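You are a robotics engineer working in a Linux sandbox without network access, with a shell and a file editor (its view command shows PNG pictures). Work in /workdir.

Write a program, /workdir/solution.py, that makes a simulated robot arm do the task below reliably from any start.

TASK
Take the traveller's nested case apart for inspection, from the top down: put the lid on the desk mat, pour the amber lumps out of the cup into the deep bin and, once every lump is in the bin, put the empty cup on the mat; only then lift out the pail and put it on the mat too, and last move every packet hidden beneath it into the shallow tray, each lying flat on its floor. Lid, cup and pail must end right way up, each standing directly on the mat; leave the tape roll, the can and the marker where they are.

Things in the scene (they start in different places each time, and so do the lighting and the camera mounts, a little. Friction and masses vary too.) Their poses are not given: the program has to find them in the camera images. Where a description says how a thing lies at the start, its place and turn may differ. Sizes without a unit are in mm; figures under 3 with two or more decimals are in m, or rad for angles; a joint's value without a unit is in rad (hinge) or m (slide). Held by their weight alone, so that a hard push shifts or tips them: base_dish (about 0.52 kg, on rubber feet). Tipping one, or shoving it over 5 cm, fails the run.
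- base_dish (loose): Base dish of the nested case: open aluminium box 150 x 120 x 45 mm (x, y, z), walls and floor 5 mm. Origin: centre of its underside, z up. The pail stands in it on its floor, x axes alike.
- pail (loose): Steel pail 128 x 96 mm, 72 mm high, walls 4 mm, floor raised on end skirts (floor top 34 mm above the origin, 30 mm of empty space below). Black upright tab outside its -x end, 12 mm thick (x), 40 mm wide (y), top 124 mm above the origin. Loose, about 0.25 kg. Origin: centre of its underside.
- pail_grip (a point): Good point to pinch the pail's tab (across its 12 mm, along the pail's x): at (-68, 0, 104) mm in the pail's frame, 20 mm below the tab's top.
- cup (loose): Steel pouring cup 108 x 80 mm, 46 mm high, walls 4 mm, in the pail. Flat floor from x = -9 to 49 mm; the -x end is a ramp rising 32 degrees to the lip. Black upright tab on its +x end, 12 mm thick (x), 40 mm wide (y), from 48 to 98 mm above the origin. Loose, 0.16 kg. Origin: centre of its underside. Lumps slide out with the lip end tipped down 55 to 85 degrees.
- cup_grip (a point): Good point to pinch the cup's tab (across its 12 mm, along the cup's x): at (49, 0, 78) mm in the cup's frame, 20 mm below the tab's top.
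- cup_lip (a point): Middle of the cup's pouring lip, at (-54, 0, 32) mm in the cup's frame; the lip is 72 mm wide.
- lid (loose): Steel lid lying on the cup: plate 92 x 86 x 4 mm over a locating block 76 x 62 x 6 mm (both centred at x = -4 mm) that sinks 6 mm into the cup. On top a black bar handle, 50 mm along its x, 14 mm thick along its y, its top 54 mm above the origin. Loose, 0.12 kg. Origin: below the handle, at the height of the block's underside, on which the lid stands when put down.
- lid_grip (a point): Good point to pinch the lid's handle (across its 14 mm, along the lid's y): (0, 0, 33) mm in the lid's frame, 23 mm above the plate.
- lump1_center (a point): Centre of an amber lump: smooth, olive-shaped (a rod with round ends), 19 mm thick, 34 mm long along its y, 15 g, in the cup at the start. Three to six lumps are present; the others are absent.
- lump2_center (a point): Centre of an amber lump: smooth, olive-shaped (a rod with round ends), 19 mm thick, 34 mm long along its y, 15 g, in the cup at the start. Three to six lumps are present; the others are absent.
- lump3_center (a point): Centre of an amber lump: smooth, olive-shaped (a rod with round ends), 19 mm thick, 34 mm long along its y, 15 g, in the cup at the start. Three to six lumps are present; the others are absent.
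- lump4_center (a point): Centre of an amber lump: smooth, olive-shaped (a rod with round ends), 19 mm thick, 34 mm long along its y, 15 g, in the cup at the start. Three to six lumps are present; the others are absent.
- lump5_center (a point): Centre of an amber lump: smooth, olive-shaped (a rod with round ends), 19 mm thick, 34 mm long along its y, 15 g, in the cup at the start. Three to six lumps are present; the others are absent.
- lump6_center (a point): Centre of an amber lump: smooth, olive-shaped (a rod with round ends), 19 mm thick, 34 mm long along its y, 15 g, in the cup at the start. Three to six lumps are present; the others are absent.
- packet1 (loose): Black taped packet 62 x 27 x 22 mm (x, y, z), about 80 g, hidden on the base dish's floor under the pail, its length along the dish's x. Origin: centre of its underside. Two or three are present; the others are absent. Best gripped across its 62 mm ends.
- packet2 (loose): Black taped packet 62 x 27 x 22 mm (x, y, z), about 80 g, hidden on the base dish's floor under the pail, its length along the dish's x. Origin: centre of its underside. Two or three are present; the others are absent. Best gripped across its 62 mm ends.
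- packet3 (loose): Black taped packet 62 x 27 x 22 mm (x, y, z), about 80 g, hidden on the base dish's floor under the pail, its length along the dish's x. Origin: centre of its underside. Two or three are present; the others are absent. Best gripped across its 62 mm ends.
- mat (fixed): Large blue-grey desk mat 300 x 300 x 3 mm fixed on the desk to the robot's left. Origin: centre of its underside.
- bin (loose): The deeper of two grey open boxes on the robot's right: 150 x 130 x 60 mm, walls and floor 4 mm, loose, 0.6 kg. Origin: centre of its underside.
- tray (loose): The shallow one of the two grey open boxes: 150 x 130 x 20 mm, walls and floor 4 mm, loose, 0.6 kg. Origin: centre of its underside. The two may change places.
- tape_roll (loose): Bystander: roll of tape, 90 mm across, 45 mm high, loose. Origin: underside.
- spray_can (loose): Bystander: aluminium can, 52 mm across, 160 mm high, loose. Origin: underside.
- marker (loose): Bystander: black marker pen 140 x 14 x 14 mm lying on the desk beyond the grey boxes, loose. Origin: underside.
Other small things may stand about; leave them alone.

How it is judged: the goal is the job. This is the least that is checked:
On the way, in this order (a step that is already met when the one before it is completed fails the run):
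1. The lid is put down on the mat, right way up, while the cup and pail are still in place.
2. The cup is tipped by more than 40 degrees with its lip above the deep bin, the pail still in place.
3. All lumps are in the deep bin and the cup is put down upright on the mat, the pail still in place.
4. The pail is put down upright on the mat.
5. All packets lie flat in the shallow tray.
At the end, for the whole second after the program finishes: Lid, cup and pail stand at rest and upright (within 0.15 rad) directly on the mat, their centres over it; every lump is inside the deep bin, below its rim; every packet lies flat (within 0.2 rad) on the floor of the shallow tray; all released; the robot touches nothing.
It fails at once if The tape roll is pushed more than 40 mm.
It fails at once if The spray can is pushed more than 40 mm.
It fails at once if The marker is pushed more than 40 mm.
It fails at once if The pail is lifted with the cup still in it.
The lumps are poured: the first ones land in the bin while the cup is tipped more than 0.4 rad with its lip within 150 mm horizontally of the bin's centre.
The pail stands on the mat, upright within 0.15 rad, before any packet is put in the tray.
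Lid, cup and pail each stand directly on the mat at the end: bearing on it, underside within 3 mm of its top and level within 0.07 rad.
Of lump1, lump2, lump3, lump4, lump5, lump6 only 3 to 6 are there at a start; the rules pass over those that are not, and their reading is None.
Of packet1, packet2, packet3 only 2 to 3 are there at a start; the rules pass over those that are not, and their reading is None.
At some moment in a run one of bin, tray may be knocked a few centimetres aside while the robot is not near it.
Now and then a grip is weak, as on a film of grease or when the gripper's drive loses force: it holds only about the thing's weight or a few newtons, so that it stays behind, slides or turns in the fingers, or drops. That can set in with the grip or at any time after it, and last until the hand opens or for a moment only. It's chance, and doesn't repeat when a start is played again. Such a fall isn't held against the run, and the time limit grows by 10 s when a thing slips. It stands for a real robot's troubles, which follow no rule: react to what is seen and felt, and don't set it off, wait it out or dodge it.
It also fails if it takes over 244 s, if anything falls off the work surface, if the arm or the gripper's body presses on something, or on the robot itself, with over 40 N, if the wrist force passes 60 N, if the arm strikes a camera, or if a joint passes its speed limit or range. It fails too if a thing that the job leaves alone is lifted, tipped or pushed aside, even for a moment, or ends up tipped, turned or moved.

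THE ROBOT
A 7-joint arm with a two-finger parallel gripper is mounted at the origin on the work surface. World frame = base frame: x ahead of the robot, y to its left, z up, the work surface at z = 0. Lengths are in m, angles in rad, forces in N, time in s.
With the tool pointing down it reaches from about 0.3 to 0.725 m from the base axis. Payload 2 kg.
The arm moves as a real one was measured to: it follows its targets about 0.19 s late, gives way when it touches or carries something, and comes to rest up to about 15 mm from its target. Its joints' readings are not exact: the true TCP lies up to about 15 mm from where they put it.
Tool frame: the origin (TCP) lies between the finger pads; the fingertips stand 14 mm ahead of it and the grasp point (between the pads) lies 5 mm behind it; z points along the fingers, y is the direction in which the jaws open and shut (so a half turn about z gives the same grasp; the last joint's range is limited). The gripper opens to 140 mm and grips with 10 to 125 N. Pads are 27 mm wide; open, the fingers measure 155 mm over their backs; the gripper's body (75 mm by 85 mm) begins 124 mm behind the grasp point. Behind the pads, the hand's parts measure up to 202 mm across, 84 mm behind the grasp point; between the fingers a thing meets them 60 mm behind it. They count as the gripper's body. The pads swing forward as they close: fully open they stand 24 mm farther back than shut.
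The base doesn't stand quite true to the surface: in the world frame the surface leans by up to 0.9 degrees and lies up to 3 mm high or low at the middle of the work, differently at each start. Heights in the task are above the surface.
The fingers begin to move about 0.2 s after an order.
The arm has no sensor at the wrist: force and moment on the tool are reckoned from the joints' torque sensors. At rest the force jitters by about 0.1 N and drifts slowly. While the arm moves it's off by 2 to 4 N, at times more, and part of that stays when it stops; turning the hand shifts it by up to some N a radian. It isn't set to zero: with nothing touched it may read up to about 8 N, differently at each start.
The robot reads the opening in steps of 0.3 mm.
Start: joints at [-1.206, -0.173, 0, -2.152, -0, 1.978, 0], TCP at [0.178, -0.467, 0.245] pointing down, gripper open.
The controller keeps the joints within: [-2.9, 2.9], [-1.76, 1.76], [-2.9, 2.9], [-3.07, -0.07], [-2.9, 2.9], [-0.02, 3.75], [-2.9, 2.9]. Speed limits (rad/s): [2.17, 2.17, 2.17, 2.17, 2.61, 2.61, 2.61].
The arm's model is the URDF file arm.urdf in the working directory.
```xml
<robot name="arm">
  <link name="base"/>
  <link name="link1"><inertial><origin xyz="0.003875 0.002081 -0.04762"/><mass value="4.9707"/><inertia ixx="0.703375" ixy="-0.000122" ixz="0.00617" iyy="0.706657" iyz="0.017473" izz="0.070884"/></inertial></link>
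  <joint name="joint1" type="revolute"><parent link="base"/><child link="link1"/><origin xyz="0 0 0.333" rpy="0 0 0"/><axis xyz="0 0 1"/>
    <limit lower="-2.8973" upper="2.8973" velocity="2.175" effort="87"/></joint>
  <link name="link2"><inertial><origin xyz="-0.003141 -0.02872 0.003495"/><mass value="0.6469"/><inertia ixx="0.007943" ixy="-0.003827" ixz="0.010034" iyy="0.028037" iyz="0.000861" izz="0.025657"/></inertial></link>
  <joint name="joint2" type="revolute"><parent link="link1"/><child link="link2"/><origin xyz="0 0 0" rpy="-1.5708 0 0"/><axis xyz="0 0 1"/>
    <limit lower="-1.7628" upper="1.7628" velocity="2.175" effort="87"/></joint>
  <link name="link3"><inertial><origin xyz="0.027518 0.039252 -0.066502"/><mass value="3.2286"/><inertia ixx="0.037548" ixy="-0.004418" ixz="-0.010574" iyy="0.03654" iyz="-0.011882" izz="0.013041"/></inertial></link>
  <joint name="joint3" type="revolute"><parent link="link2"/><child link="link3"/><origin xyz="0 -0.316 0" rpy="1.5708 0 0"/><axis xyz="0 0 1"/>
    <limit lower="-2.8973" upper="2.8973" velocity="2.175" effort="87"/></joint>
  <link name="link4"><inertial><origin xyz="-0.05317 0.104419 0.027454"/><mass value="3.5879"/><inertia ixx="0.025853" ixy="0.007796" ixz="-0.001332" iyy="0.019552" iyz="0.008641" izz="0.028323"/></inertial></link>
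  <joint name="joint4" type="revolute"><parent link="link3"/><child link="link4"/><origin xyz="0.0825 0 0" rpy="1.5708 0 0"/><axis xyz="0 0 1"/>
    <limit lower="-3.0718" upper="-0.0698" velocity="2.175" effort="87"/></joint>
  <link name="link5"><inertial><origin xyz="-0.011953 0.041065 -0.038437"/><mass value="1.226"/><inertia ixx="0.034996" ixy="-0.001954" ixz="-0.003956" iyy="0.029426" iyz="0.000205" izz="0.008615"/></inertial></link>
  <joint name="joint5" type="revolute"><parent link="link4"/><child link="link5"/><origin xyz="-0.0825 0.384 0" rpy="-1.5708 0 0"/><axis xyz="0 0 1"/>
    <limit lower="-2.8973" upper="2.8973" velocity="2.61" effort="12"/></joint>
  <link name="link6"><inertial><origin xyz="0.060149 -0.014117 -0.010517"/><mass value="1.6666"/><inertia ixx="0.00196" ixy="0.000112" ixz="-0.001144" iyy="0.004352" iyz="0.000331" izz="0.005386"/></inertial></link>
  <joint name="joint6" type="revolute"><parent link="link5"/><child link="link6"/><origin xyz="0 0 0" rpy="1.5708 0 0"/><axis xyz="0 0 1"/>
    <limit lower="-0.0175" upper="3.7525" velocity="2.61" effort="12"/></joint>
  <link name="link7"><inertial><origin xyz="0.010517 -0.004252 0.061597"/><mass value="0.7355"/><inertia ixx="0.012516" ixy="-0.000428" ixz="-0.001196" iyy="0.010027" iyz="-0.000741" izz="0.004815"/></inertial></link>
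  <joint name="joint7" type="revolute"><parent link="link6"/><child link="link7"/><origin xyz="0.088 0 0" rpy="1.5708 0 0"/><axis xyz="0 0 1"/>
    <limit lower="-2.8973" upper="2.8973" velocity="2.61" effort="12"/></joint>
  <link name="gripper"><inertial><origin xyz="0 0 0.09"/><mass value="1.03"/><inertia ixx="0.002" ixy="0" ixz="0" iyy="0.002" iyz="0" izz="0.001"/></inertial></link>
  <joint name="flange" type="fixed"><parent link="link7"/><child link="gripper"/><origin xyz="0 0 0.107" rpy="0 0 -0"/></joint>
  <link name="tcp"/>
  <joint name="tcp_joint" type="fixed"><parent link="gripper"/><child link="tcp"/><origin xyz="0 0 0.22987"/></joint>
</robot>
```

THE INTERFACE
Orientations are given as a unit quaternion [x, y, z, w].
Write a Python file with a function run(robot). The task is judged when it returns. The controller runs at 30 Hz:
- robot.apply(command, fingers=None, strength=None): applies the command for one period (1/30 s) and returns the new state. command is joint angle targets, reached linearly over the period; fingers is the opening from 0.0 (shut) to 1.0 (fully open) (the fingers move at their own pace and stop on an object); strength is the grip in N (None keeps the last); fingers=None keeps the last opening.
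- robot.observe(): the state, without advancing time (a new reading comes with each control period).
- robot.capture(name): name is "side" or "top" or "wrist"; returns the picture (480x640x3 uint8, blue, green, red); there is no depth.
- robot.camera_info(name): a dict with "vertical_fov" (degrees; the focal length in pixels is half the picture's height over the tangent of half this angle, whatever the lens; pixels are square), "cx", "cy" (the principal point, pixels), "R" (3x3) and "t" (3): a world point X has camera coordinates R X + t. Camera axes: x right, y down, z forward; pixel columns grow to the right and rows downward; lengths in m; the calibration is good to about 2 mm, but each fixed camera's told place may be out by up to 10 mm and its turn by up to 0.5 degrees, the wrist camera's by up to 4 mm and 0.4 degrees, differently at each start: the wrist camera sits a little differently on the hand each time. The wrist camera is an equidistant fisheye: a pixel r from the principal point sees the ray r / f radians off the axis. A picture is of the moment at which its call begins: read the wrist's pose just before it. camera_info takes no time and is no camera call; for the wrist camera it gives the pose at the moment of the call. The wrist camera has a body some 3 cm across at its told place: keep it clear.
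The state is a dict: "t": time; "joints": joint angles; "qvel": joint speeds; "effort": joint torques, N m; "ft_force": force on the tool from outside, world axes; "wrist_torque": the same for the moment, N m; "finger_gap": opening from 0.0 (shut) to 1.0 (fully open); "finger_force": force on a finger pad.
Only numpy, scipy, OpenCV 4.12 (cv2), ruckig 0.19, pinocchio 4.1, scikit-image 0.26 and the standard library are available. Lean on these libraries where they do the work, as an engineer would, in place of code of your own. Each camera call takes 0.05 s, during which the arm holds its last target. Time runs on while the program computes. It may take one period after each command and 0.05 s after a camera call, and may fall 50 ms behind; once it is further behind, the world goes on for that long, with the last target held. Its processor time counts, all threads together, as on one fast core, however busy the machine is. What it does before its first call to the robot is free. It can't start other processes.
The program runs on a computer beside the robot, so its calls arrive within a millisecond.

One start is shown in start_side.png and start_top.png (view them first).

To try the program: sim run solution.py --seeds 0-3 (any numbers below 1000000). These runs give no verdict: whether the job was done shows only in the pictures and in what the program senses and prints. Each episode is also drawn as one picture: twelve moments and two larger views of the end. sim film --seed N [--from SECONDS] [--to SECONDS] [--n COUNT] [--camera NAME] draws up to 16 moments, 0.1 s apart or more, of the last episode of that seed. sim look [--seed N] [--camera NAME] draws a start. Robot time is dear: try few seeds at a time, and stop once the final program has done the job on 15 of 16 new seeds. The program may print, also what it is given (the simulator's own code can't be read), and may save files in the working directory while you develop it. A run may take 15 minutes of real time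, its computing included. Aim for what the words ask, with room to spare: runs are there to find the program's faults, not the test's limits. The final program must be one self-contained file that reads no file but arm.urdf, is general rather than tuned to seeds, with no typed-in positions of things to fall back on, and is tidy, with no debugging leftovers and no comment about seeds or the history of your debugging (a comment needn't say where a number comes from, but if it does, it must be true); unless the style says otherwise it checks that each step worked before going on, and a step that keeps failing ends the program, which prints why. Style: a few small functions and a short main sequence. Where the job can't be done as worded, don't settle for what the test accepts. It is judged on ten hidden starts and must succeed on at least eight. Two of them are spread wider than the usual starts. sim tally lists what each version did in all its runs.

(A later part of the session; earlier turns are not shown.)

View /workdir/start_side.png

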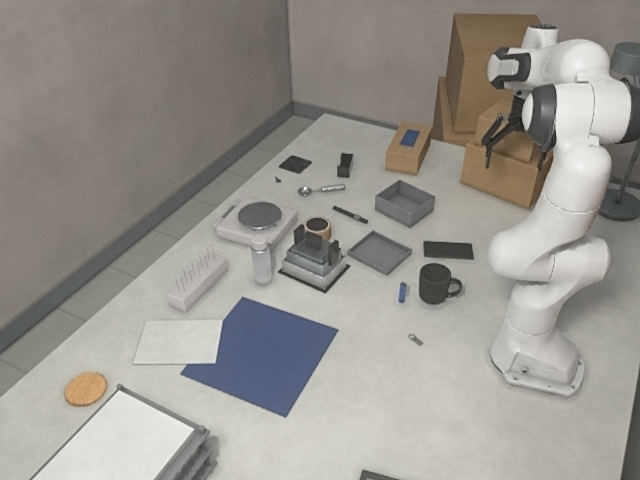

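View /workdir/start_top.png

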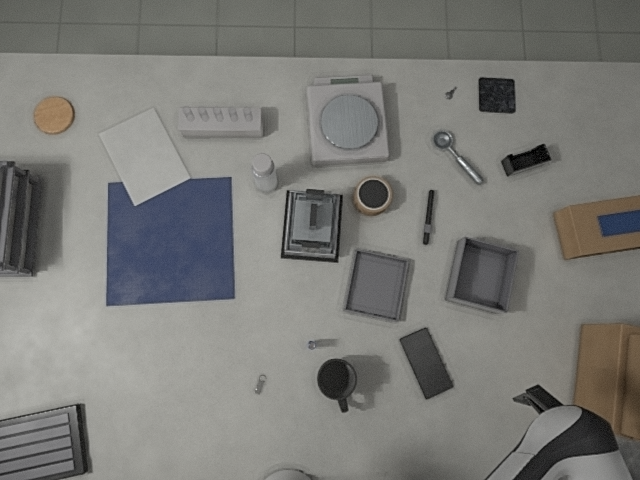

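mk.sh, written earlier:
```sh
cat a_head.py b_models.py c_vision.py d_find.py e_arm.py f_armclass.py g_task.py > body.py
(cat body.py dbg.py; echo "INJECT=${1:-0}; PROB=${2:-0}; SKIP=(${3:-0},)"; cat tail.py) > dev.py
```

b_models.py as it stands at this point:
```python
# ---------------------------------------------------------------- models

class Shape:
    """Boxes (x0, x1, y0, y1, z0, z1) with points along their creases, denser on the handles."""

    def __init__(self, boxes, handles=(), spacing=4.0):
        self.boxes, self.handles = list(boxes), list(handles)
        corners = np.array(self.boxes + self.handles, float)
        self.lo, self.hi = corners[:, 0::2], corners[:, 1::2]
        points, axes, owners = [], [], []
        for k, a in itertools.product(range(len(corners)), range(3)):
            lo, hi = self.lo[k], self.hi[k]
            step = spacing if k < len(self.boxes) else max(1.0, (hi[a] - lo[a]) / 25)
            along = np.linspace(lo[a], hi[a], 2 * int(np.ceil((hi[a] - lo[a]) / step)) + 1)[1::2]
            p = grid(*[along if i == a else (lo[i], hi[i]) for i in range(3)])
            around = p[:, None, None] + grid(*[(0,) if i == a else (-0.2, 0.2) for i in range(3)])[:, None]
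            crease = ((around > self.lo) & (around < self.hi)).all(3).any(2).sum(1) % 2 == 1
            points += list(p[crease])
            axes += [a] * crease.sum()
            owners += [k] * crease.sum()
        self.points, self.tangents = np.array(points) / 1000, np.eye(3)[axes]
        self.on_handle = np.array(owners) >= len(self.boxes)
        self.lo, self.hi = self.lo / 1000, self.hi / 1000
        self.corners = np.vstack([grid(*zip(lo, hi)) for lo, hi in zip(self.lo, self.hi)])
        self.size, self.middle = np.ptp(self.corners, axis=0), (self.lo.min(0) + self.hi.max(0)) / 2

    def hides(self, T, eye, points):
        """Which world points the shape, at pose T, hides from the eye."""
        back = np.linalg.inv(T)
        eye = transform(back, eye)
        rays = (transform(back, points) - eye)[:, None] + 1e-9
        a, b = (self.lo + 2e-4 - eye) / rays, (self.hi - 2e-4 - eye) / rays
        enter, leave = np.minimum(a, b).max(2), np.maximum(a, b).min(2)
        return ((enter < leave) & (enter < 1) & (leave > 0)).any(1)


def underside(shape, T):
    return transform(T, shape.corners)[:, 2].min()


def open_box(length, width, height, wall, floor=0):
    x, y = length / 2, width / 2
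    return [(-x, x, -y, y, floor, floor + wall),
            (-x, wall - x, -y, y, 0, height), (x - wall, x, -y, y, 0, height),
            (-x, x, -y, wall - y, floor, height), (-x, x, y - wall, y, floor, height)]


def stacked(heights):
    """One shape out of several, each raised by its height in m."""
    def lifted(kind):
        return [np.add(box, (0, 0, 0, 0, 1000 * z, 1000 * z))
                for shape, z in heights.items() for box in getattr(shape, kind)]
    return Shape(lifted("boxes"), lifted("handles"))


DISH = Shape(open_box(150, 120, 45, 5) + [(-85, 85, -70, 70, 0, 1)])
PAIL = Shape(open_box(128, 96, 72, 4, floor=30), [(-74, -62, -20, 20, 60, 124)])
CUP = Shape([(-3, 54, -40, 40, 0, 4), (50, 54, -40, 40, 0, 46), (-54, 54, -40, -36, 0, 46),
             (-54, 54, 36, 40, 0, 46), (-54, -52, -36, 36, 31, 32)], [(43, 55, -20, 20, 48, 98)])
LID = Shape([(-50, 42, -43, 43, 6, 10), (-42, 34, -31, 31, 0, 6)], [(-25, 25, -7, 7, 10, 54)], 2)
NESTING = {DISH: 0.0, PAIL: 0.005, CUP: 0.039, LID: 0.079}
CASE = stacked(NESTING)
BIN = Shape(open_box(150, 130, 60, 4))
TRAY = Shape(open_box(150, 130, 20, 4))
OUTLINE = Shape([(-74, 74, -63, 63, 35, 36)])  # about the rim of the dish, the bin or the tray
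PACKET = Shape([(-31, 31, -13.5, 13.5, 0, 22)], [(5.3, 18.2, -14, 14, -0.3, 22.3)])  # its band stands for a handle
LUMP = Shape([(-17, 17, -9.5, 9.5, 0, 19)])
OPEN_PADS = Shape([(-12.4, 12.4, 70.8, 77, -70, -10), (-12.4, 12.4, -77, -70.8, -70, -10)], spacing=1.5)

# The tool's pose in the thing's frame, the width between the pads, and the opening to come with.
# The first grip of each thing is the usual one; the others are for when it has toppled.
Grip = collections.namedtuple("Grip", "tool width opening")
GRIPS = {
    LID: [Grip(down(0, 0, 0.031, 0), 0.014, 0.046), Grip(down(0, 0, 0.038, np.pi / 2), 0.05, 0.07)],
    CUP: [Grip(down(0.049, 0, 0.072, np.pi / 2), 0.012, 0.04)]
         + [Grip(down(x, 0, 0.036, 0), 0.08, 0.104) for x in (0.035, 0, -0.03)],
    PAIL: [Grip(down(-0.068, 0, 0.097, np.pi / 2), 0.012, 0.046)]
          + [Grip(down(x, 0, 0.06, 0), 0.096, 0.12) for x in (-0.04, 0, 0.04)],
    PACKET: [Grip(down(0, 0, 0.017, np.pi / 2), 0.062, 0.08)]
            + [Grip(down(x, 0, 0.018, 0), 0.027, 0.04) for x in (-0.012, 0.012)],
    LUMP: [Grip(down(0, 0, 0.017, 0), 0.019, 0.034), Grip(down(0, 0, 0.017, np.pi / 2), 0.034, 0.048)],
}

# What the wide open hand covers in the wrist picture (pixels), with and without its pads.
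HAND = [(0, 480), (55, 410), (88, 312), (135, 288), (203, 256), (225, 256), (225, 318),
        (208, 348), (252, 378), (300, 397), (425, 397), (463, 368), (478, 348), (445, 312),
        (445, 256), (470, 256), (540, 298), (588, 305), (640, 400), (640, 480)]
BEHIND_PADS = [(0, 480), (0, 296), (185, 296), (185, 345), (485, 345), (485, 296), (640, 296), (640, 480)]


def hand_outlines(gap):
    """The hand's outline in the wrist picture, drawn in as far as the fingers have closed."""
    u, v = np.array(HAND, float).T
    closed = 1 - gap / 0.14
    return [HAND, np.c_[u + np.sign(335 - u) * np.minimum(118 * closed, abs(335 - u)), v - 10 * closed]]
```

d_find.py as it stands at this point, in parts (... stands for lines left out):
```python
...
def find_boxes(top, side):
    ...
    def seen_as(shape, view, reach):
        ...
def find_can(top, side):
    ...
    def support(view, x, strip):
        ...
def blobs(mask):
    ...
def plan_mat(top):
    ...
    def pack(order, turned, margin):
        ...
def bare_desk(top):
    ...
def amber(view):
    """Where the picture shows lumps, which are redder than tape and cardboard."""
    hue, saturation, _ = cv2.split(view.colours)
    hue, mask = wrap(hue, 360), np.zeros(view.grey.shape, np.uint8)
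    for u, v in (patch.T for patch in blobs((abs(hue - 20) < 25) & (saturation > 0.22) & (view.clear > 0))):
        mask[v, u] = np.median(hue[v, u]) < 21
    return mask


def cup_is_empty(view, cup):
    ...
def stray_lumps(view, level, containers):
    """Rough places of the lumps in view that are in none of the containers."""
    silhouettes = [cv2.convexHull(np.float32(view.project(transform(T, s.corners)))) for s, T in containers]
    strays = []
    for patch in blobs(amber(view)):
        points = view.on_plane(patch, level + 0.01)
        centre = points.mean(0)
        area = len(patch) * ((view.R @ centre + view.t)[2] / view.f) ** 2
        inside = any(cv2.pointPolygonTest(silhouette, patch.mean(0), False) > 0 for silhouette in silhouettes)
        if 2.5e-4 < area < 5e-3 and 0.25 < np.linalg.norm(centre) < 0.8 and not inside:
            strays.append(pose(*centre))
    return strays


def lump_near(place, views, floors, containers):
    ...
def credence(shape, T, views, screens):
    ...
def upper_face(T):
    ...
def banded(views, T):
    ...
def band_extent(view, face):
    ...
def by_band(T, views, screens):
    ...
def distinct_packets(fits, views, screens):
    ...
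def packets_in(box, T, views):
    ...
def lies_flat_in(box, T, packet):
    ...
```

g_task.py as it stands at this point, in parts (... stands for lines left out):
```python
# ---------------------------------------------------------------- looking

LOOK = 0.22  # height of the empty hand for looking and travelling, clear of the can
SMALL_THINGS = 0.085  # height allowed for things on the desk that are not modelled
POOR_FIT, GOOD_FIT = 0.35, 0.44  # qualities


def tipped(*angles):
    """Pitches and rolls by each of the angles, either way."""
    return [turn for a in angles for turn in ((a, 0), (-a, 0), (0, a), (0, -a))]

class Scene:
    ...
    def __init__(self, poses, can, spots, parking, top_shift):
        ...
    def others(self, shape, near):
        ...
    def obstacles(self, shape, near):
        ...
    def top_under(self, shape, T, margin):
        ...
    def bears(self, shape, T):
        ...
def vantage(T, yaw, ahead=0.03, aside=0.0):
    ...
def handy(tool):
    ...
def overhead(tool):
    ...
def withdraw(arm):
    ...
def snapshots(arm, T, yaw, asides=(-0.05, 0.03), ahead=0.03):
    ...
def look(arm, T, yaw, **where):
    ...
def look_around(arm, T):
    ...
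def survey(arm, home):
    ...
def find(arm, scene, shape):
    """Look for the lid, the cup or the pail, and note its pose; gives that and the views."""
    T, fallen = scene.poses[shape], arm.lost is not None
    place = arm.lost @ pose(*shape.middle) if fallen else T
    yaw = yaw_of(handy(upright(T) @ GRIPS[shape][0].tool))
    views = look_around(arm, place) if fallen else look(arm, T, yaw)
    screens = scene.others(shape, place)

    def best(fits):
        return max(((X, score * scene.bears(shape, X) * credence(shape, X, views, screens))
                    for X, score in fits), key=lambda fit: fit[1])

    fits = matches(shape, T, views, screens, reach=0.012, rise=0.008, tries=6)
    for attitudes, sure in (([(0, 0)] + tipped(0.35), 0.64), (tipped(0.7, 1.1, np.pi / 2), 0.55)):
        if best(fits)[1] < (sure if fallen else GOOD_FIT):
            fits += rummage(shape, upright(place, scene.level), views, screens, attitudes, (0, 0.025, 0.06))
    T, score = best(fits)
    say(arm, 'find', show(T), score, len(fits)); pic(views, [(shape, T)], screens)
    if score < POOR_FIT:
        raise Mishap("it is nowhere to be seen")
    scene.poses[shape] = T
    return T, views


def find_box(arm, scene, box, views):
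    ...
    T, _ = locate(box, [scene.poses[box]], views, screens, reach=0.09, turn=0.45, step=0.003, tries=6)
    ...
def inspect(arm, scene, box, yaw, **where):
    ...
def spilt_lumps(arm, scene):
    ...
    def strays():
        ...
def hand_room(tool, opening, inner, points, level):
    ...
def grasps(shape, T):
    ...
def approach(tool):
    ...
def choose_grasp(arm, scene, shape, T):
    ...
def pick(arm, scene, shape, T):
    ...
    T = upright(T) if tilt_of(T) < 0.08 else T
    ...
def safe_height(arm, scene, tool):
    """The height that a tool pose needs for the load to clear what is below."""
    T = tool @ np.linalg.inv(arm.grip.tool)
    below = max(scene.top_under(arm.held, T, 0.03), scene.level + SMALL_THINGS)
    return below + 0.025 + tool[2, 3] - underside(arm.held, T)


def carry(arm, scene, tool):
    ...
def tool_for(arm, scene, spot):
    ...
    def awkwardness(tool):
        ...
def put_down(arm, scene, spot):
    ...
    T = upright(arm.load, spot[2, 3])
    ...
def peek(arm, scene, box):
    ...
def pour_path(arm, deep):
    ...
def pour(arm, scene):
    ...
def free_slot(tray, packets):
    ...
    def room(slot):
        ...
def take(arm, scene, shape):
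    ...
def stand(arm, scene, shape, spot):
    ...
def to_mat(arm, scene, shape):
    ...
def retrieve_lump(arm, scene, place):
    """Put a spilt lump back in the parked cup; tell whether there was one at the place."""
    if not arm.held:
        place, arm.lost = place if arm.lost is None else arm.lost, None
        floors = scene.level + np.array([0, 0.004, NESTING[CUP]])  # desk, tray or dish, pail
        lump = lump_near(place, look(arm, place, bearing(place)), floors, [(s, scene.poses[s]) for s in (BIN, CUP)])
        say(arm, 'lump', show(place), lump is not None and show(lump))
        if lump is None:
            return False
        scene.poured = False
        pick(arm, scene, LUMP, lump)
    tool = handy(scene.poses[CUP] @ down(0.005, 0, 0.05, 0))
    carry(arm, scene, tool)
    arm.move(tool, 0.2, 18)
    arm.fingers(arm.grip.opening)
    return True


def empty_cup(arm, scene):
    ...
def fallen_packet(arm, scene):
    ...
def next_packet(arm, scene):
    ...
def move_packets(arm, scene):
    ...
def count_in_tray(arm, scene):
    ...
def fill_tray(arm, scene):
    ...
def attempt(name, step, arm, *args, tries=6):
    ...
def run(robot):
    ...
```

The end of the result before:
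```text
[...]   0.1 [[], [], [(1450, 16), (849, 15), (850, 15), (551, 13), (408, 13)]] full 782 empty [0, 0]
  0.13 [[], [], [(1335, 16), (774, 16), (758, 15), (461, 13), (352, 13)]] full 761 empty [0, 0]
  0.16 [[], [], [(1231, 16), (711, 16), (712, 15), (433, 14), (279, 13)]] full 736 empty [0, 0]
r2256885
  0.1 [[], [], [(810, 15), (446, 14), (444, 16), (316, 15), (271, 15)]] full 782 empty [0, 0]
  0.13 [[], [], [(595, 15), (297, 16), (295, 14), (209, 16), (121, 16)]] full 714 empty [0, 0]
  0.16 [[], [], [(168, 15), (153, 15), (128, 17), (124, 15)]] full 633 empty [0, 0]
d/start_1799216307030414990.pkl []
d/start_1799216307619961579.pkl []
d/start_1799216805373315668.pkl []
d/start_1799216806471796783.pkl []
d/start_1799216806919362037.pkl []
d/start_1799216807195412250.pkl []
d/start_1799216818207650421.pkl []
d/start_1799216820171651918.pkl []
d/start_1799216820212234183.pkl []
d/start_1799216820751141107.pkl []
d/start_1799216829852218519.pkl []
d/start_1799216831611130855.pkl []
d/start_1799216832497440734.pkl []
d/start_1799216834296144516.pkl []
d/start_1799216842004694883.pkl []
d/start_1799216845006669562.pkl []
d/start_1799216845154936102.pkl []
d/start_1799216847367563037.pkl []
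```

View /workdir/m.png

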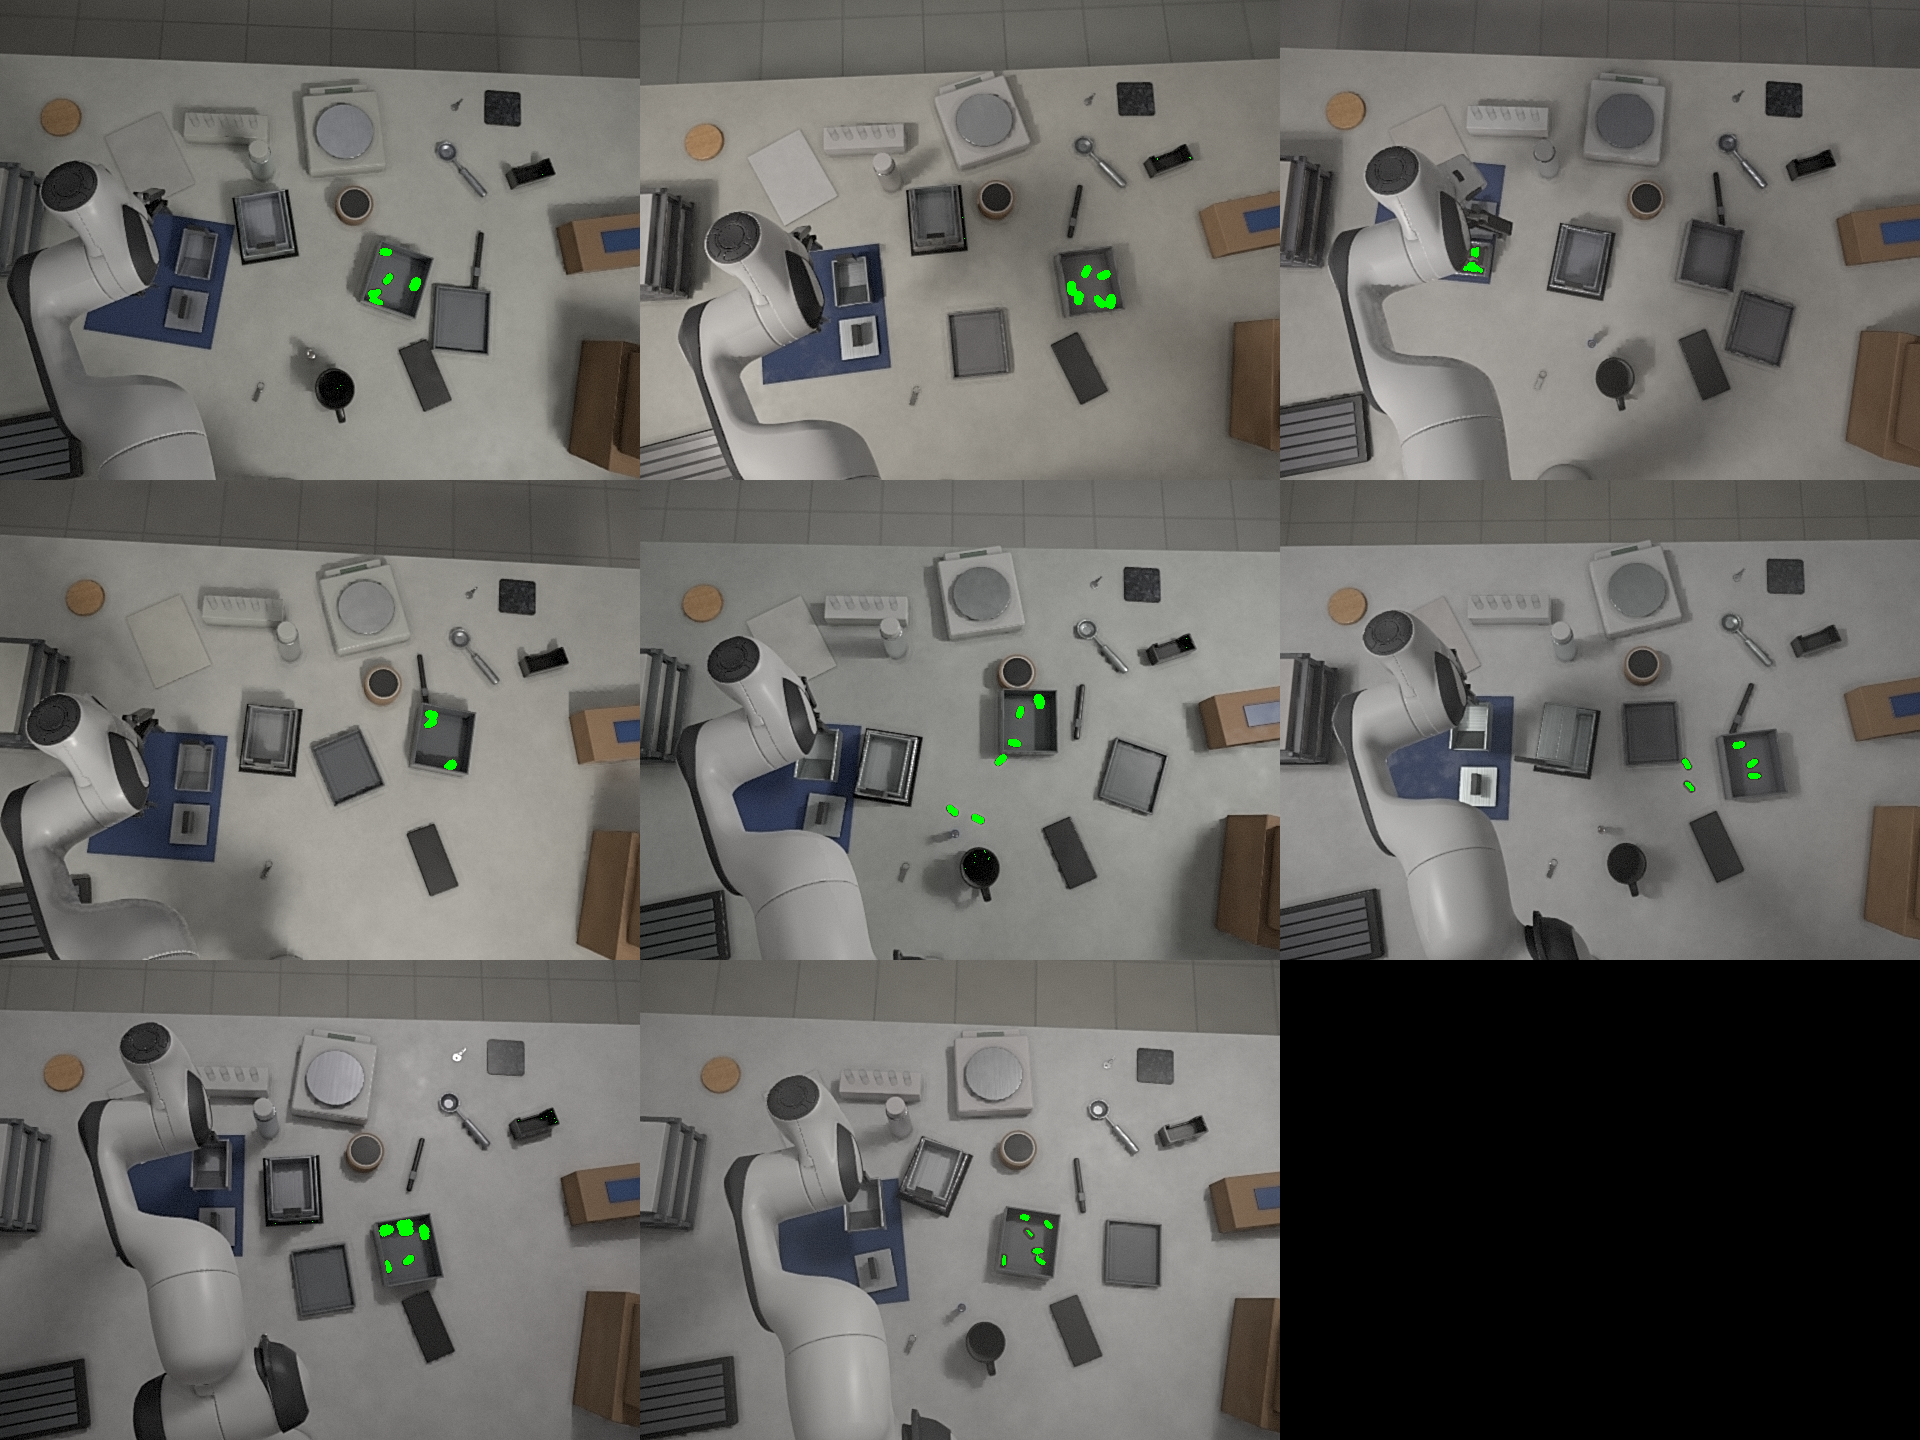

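```bash
cd /workdir && python3 - <<'E'
def sub(f,a,b):
    s=open(f).read(); assert s.count(a)==1,(f,a,s.count(a)); open(f,'w').write(s.replace(a,b))
sub('b_models.py','CUP = Shape([(-3, 54,','CUP = Shape([(-6, 54,')
sub('b_models.py','LUMP: [Grip(down(0, 0, 0.017, 0), 0.019, 0.034), Grip(down(0, 0, 0.017, np.pi / 2), 0.034, 0.048)]','LUMP: [Grip(down(0, 0, 0.017, 0), 0.016, 0.034), Grip(down(0, 0, 0.017, np.pi / 2), 0.031, 0.048)]')
sub('b_models.py','# The tool\'s pose in the thing\'s frame, the width between the pads, and the opening to come with.','# The tool\'s pose in the thing\'s frame, the gap expected when gripping, and the opening to come with.')
sub('d_find.py','''    hue, saturation, _ = cv2.split(view.colours)
    hue, mask = wrap(hue, 360), np.zeros(view.grey.shape, np.uint8)
    for u, v in (patch.T for patch in blobs((abs(hue - 20) < 25) & (saturation > 0.22) & (view.clear > 0))):
        mask[v, u] = np.median(hue[v, u]) < 21
''','''    hue, saturation, value = cv2.split(view.colours)
    hue, mask = wrap(hue, 360), np.zeros(view.grey.shape, np.uint8)
    warm = (abs(hue - 20) < 25) & (saturation > 0.12) & (value > 0.2) & (view.clear > 0)
    for u, v in map(np.transpose, blobs(warm)):
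        mask[v, u] = np.median(hue[v, u]) < 22
''')
sub('d_find.py','if 2.5e-4 < area','if 2e-4 < area')
sub('g_task.py','''        raise Mishap("it is nowhere to be seen")
''','''        raise Mishap("it is nowhere to be seen")
    if not fallen and tilt_of(T) < 0.03 and apart(T, place) < 0.02:  # its height is known better than it is seen
        T, pinned = locate(shape, [upright(T, place[2, 3])], views, screens, slack=ON_FLOOR)
        note('pinned', show(T), pinned)
''')
sub('g_task.py','''    below = max(scene.top_under(arm.held, T, 0.03), scene.level + SMALL_THINGS)
    return below + 0.025 + tool[2, 3] - underside(arm.held, T)''','''    clear = max(scene.top_under(arm.held, T, 0.03) + CLEARANCE, scene.level + LOWEST_CARRY)
    return clear + tool[2, 3] - underside(arm.held, T)''')
sub('g_task.py','''SMALL_THINGS = 0.085  # height allowed for things on the desk that are not modelled
''','''CLEARANCE = 0.045  # under a carried thing, which may sag or slide down in the fingers
LOWEST_CARRY = 0.125  # above the desk, for the small things that are not modelled
''')
sub('g_task.py','''        lump = lump_near(place, look(arm, place, bearing(place)), floors, [(s, scene.poses[s]) for s in (BIN, CUP)])
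''','''        views = look(arm, place, bearing(place))
        for box in (BIN, TRAY):
            if apart(scene.poses[box], place) < 0.15:
                find_box(arm, scene, box, views)
        lump = lump_near(place, views, floors, [(s, scene.poses[s]) for s in (BIN, CUP)])
''')
E
sh mk.sh 0; cat dev.py hook.py > devA.py; sim run devA.py --seeds 12-13 > oA.txt 2>&1; cat oA.txt
```

```text
seed 12: ran (150.81 s, 6.16 s of it while the program computed)
  peaks (forces smoothed over 0.04 s; joint_speed as a share of its limit): {'wrist_N': 17.14, 'joint_speed': 0.56}
  printed:
    6.4 case (495.3 113.4 -0.0 yaw -0.150 tilt 0.001) (509.7 100.8 -3.1 yaw -0.165 tilt 0.009) 0.5140268738056238 [ 0.0007 -0.0009  0.0024]
        parking (679.4 -27.5 -3.0 yaw 0.000 tilt 0.000) False
    10.3 find (507.3 100.1 77.4 yaw -0.167 tilt 0.009) 0.6794158376727005 6
        pinned (507.3 100.2 76.1 yaw -0.169 tilt 0.001) 0.6386440723086227
        grasp cost 0.0 width 0.014 tilt 0.0 lean 0.0
    13.7 grip [ 0.0001  0.     -0.0009 -0.0002  0.0013 -0.0008] 0.012539999999999999 59.76867278748159
    19.1 touch [ 0.0012  0.0007 -0.0029  0.0024 -0.003  -0.0009]
    22.9 find (399.7 254.0 -0.5 yaw -0.065 tilt 0.005) 0.6851411562245706 6
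        pinned (399.7 254.0 -0.0 yaw -0.065 tilt 0.001) 0.6710285028953924
    26.9 find (509.9 107.5 43.8 yaw -0.165 tilt 0.007) 0.5458546640547448 6
        pinned (510.2 103.0 36.2 yaw -0.169 tilt 0.001) 0.5586938048815476
        grasp cost 0.0 width 0.012 tilt 0.0 lean 0.0
    30.0 grip [ 0.0002 -0.0001 -0.0008 -0.0004  0.001   0.001 ] 0.01089 58.737051486968994
    33.4 box (611.8 -238.2 -0.4 yaw -0.033 tilt 0.001) 0.6497101409209741
    34.7 box (608.6 -238.3 7.2 yaw -0.041 tilt 0.001) 0.7060193277540661
    SPILL TEST
    44.9 box (623.5 -238.4 -35.9 yaw -0.032 tilt 0.001) 0.6781443763862957
    50.8 touch [ 0.0027  0.      0.0026  0.0005 -0.0099 -0.0015]
    57.4 find (683.2 -29.1 6.9 yaw -3.139 tilt 0.007) 0.5342297903099578 6
        pinned (681.1 -27.8 -3.0 yaw 3.130 tilt 0.000) 0.43903993931314295
    61.0 lump (618.8 63.2 6.9 yaw 0.000 tilt 0.000) (618.6 60.9 -3.1 yaw 2.618 tilt 0.000)
        grasp cost 0.0 width 0.016 tilt 0.0 lean 0.0
    66.8 grip [ 0.0004 -0.0003  0.0039  0.0013 -0.0015 -0.002 ] 0.01485 64.9111485504909
    74.2 lump (618.8 63.2 6.9 yaw 0.000 tilt 0.000) False
    77.0 lump (401.0 -14.2 6.9 yaw 0.000 tilt 0.000) (403.0 -30.2 -3.1 yaw 1.571 tilt 0.000)
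        grasp cost 0.0 width 0.016 tilt 0.0 lean 0.0
    81.9 grip [ 0.0002  0.0004  0.0025  0.0014 -0.0004 -0.0004] 0.01485 59.825490384009186
    90.7 lump (401.0 -14.2 6.9 yaw 0.000 tilt 0.000) False
    92.8 lump (327.4 -83.3 6.9 yaw 0.000 tilt 0.000) False
    95.0 lump (404.3 -26.3 6.9 yaw 0.000 tilt 0.000) False
    97.9 lump (618.4 65.3 6.9 yaw 0.000 tilt 0.000) False
    98 s, cup: it was parked, since not every lump was known to be in the bin
    101.7 find (683.1 -29.1 4.9 yaw -3.141 tilt 0.008) 0.49750966681335995 6
        pinned (681.5 -24.5 -2.9 yaw -3.100 tilt 0.000) 0.47087148386239325
        grasp cost 0.0 width 0.012 tilt 0.0 lean 0.0
    105.6 grip [ 0.0002  0.0007 -0.0009  0.002   0.0007  0.    ] 0.01089 62.22093343734741
    108.5 box (608.5 -238.3 6.4 yaw -0.042 tilt 0.001) 0.7050071559411144
    113 s, cup: the tool cannot reach [ 0.606 -0.334  0.199]
    117.6 box (608.5 -238.6 6.7 yaw -0.043 tilt 0.001) 0.6858469098806381
    122 s, cup: the tool cannot reach [ 0.606 -0.335  0.2  ]
    126.7 box (608.5 -238.6 6.7 yaw -0.043 tilt 0.001) 0.6929751314459757
    131 s, cup: the tool cannot reach [ 0.606 -0.335  0.2  ]
    135.8 box (608.5 -238.6 6.7 yaw -0.043 tilt 0.001) 0.693491839187246
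    140 s, cup: the tool cannot reach [ 0.606 -0.335  0.2  ]
    144.8 box (608.5 -238.6 6.7 yaw -0.043 tilt 0.001) 0.6862260162198501
    149 s, cup: the tool cannot reach [ 0.606 -0.335  0.2  ]
    Stopped: the cup step failed 6 times
    LOG d/r2328192 end 149.2667 wall 425
seed 13: ran (168.96 s, 8.31 s of it while the program computed)
  peaks (forces smoothed over 0.04 s; joint_speed as a share of its limit): {'wrist_N': 8.82, 'joint_speed': 0.52}
  printed:
    6.3 case (562.7 32.2 0.0 yaw -0.136 tilt 0.001) (565.8 17.3 -0.5 yaw -0.152 tilt 0.009) 0.5463574039929058 [-0.0003  0.0019  0.0019]
        parking (253.1 335.2 -0.5 yaw 0.000 tilt 0.000) False
    9.5 find (565.2 16.3 79.3 yaw -0.154 tilt 0.001) 0.7704265642820364 6
        pinned (565.2 16.3 78.6 yaw -0.154 tilt 0.000) 0.7554021851973083
        grasp cost 0.0 width 0.014 tilt 0.0 lean 0.0
    12.9 grip [ 0.0002  0.     -0.0008 -0.0001  0.0011 -0.0008] 0.012539999999999999 59.041281172258095
    18.2 touch [ 0.0014  0.0004  0.0002  0.0026 -0.0034 -0.001 ]
    22.1 find (463.6 236.0 4.3 yaw -0.038 tilt 0.002) 0.7473720607802635 6
        pinned (463.6 236.0 2.6 yaw -0.038 tilt 0.000) 0.7405246214674196
    26.2 find (565.4 10.1 46.2 yaw -0.195 tilt 0.004) 0.45717187850416635 6
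        pinned (567.4 18.2 38.5 yaw -0.195 tilt 0.000) 0.5582506189358255
        grasp cost 0.0 width 0.012 tilt 0.0 lean 0.0
    29.4 grip [ 0.0001 -0.0001 -0.0008  0.      0.0008  0.0008] 0.010559999999999998 58.6536830663681
    33.5 box (480.7 -471.9 5.8 yaw 0.078 tilt 0.002) 0.7773270207538939
    SPILL TEST
    44.8 box (500.2 -408.4 -3.4 yaw 0.097 tilt 0.002) 0.6843521141386651
    49.5 touch [ 0.0011  0.0019  0.0032  0.0056 -0.003  -0.0013]
    52.9 find (255.0 337.9 5.3 yaw -0.007 tilt 0.007) 0.6678525588006634 6
        pinned (255.8 337.9 -0.4 yaw -0.001 tilt 0.001) 0.6164597225780241
    56.6 lump (403.2 25.2 9.5 yaw 0.000 tilt 0.000) False
    59.6 box (575.2 -191.1 -9.8 yaw 0.019 tilt 0.002) 0.6832695496306023
    59.6 lump (554.6 -260.9 9.5 yaw 0.000 tilt 0.000) (548.6 -265.9 -0.5 yaw 0.000 tilt 0.000)
        grasp cost 0.9 width 0.031 tilt 0.0 lean 0.0
    65.1 grip [ 0.0003  0.0007 -0.0003  0.0025 -0.0008 -0.0005] 0.02871 59.67788177046032
    REAL WEAK at 65.3, 0.4 s after the grip
    77.0 box (575.2 -191.0 -10.1 yaw 0.019 tilt 0.002) 0.6742477810095207
    77.0 lump (554.6 -260.9 9.5 yaw 0.000 tilt 0.000) False
    79.4 box (491.2 -415.5 4.3 yaw 0.083 tilt 0.003) 0.6270297393202782
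    79.4 lump (443.2 -291.1 9.5 yaw 0.000 tilt 0.000) False
    79 s, cup: it was parked, since not every lump was known to be in the bin
    84.6 find (255.4 337.5 4.5 yaw -0.002 tilt 0.007) 0.6658873905438369 6
        pinned (256.1 337.5 -0.3 yaw 0.001 tilt 0.001) 0.5820229773817437
        grasp cost 0.0 width 0.012 tilt 0.0 lean 0.0
    88.2 grip [-0.0003  0.0005 -0.0013 -0.      0.003  -0.0008] 0.01089 58.669373989105225
    93.6 box (491.2 -414.4 4.9 yaw 0.079 tilt 0.002) 0.785038615266482
    107.2 touch [ 0.0004  0.0004 -0.0037  0.0014 -0.0012  0.0003]
    110.9 find (590.4 227.8 8.8 yaw -0.041 tilt 0.001) 0.6538856403652571 6
        pinned (589.8 228.1 2.7 yaw -0.042 tilt 0.000) 0.5554014222448335
    114.1 find (566.4 15.9 9.8 yaw -0.159 tilt 0.003) 0.723066802877602 6
        pinned (564.7 16.5 4.7 yaw -0.164 tilt 0.000) 0.6336356936111157
        grasp cost 0.0 width 0.012 tilt 0.0 lean 0.0
    117.8 grip [ 0.0002 -0.0008 -0.0009 -0.0032  0.0013  0.002 ] 0.01089 60.5717933177948
    123.6 touch [ 0.0026  0.0014  0.0009  0.0041 -0.009  -0.0002]
    127.4 find (494.5 358.2 8.8 yaw -0.032 tilt 0.003) 0.6053801925665154 6
        pinned (492.1 358.1 2.6 yaw -0.036 tilt 0.000) 0.5661921239694445
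    131.0 box (565.6 15.3 3.1 yaw -0.153 tilt 0.003) 0.7580225030495054
        band 28.0
        band 26.5
    131.0 packets (560.2 16.4 8.1 yaw -0.157 tilt 0.000) (571.7 46.2 8.1 yaw -0.135 tilt 0.000)
        grasp cost 0.08 width 0.062 tilt 0.0 lean 0.0
    133.3 closer [-0.0023  0.0025 -0.     -0.     -0.      0.0235] 0.5928743791989499
    135.3 grip [-0.0001 -0.0004 -0.0012 -0.0025  0.0008  0.0027] 0.0594 61.34519855640747
    REAL WEAK at 135.5, 0.3 s after the grip
    138.1 box (576.5 -186.9 5.4 yaw 0.021 tilt 0.001) 0.8113474884406239
    142.3 touch [ 0.0008 -0.0006 -0.0068 -0.0015 -0.002  -0.0018]
    147.2 box (565.6 15.4 3.7 yaw -0.153 tilt 0.003) 0.7457410659051503
        band 35.5
    147.2 packets (560.1 16.4 8.6 yaw -0.156 tilt 0.000)
        grasp cost 0.0 width 0.062 tilt 0.0 lean 0.0
    149.4 closer [-0.0019  0.0018 -0.     -0.      0.      0.0071] 0.5409198320204721
    151.4 grip [-0.0001 -0.0009 -0.0013  0.0004  0.0011 -0.    ] 0.05907 61.690860986709595
    154.1 box (576.5 -186.8 5.4 yaw 0.021 tilt 0.001) 0.7865933384619602
        band 27.0
    158.4 touch [ 0.0008 -0.0006 -0.004  -0.0017 -0.0024 -0.0007]
    163.2 box (565.5 15.2 2.9 yaw -0.153 tilt 0.004) 0.7556814762252305
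    163.2 packets
    166.8 box (575.5 -192.0 -6.6 yaw 0.018 tilt 0.001) 0.6804549311152184
        band 27.5
        band 27.5
    166.8 final (-38.4 0.8 4.1 yaw -1.579 tilt 0.000) (49.6 0.5 4.1 yaw -1.590 tilt 0.000)
    Done.
    LOG d/r2333055 end 167.325 wall 474
seed 12 drawn, picture: /workdir/pics/film_38_12.png
seed 13 drawn, picture: /workdir/pics/film_38_13.png
2 run
```

View /workdir/pics/film_38_12.png

View /workdir/pics/film_38_13.png

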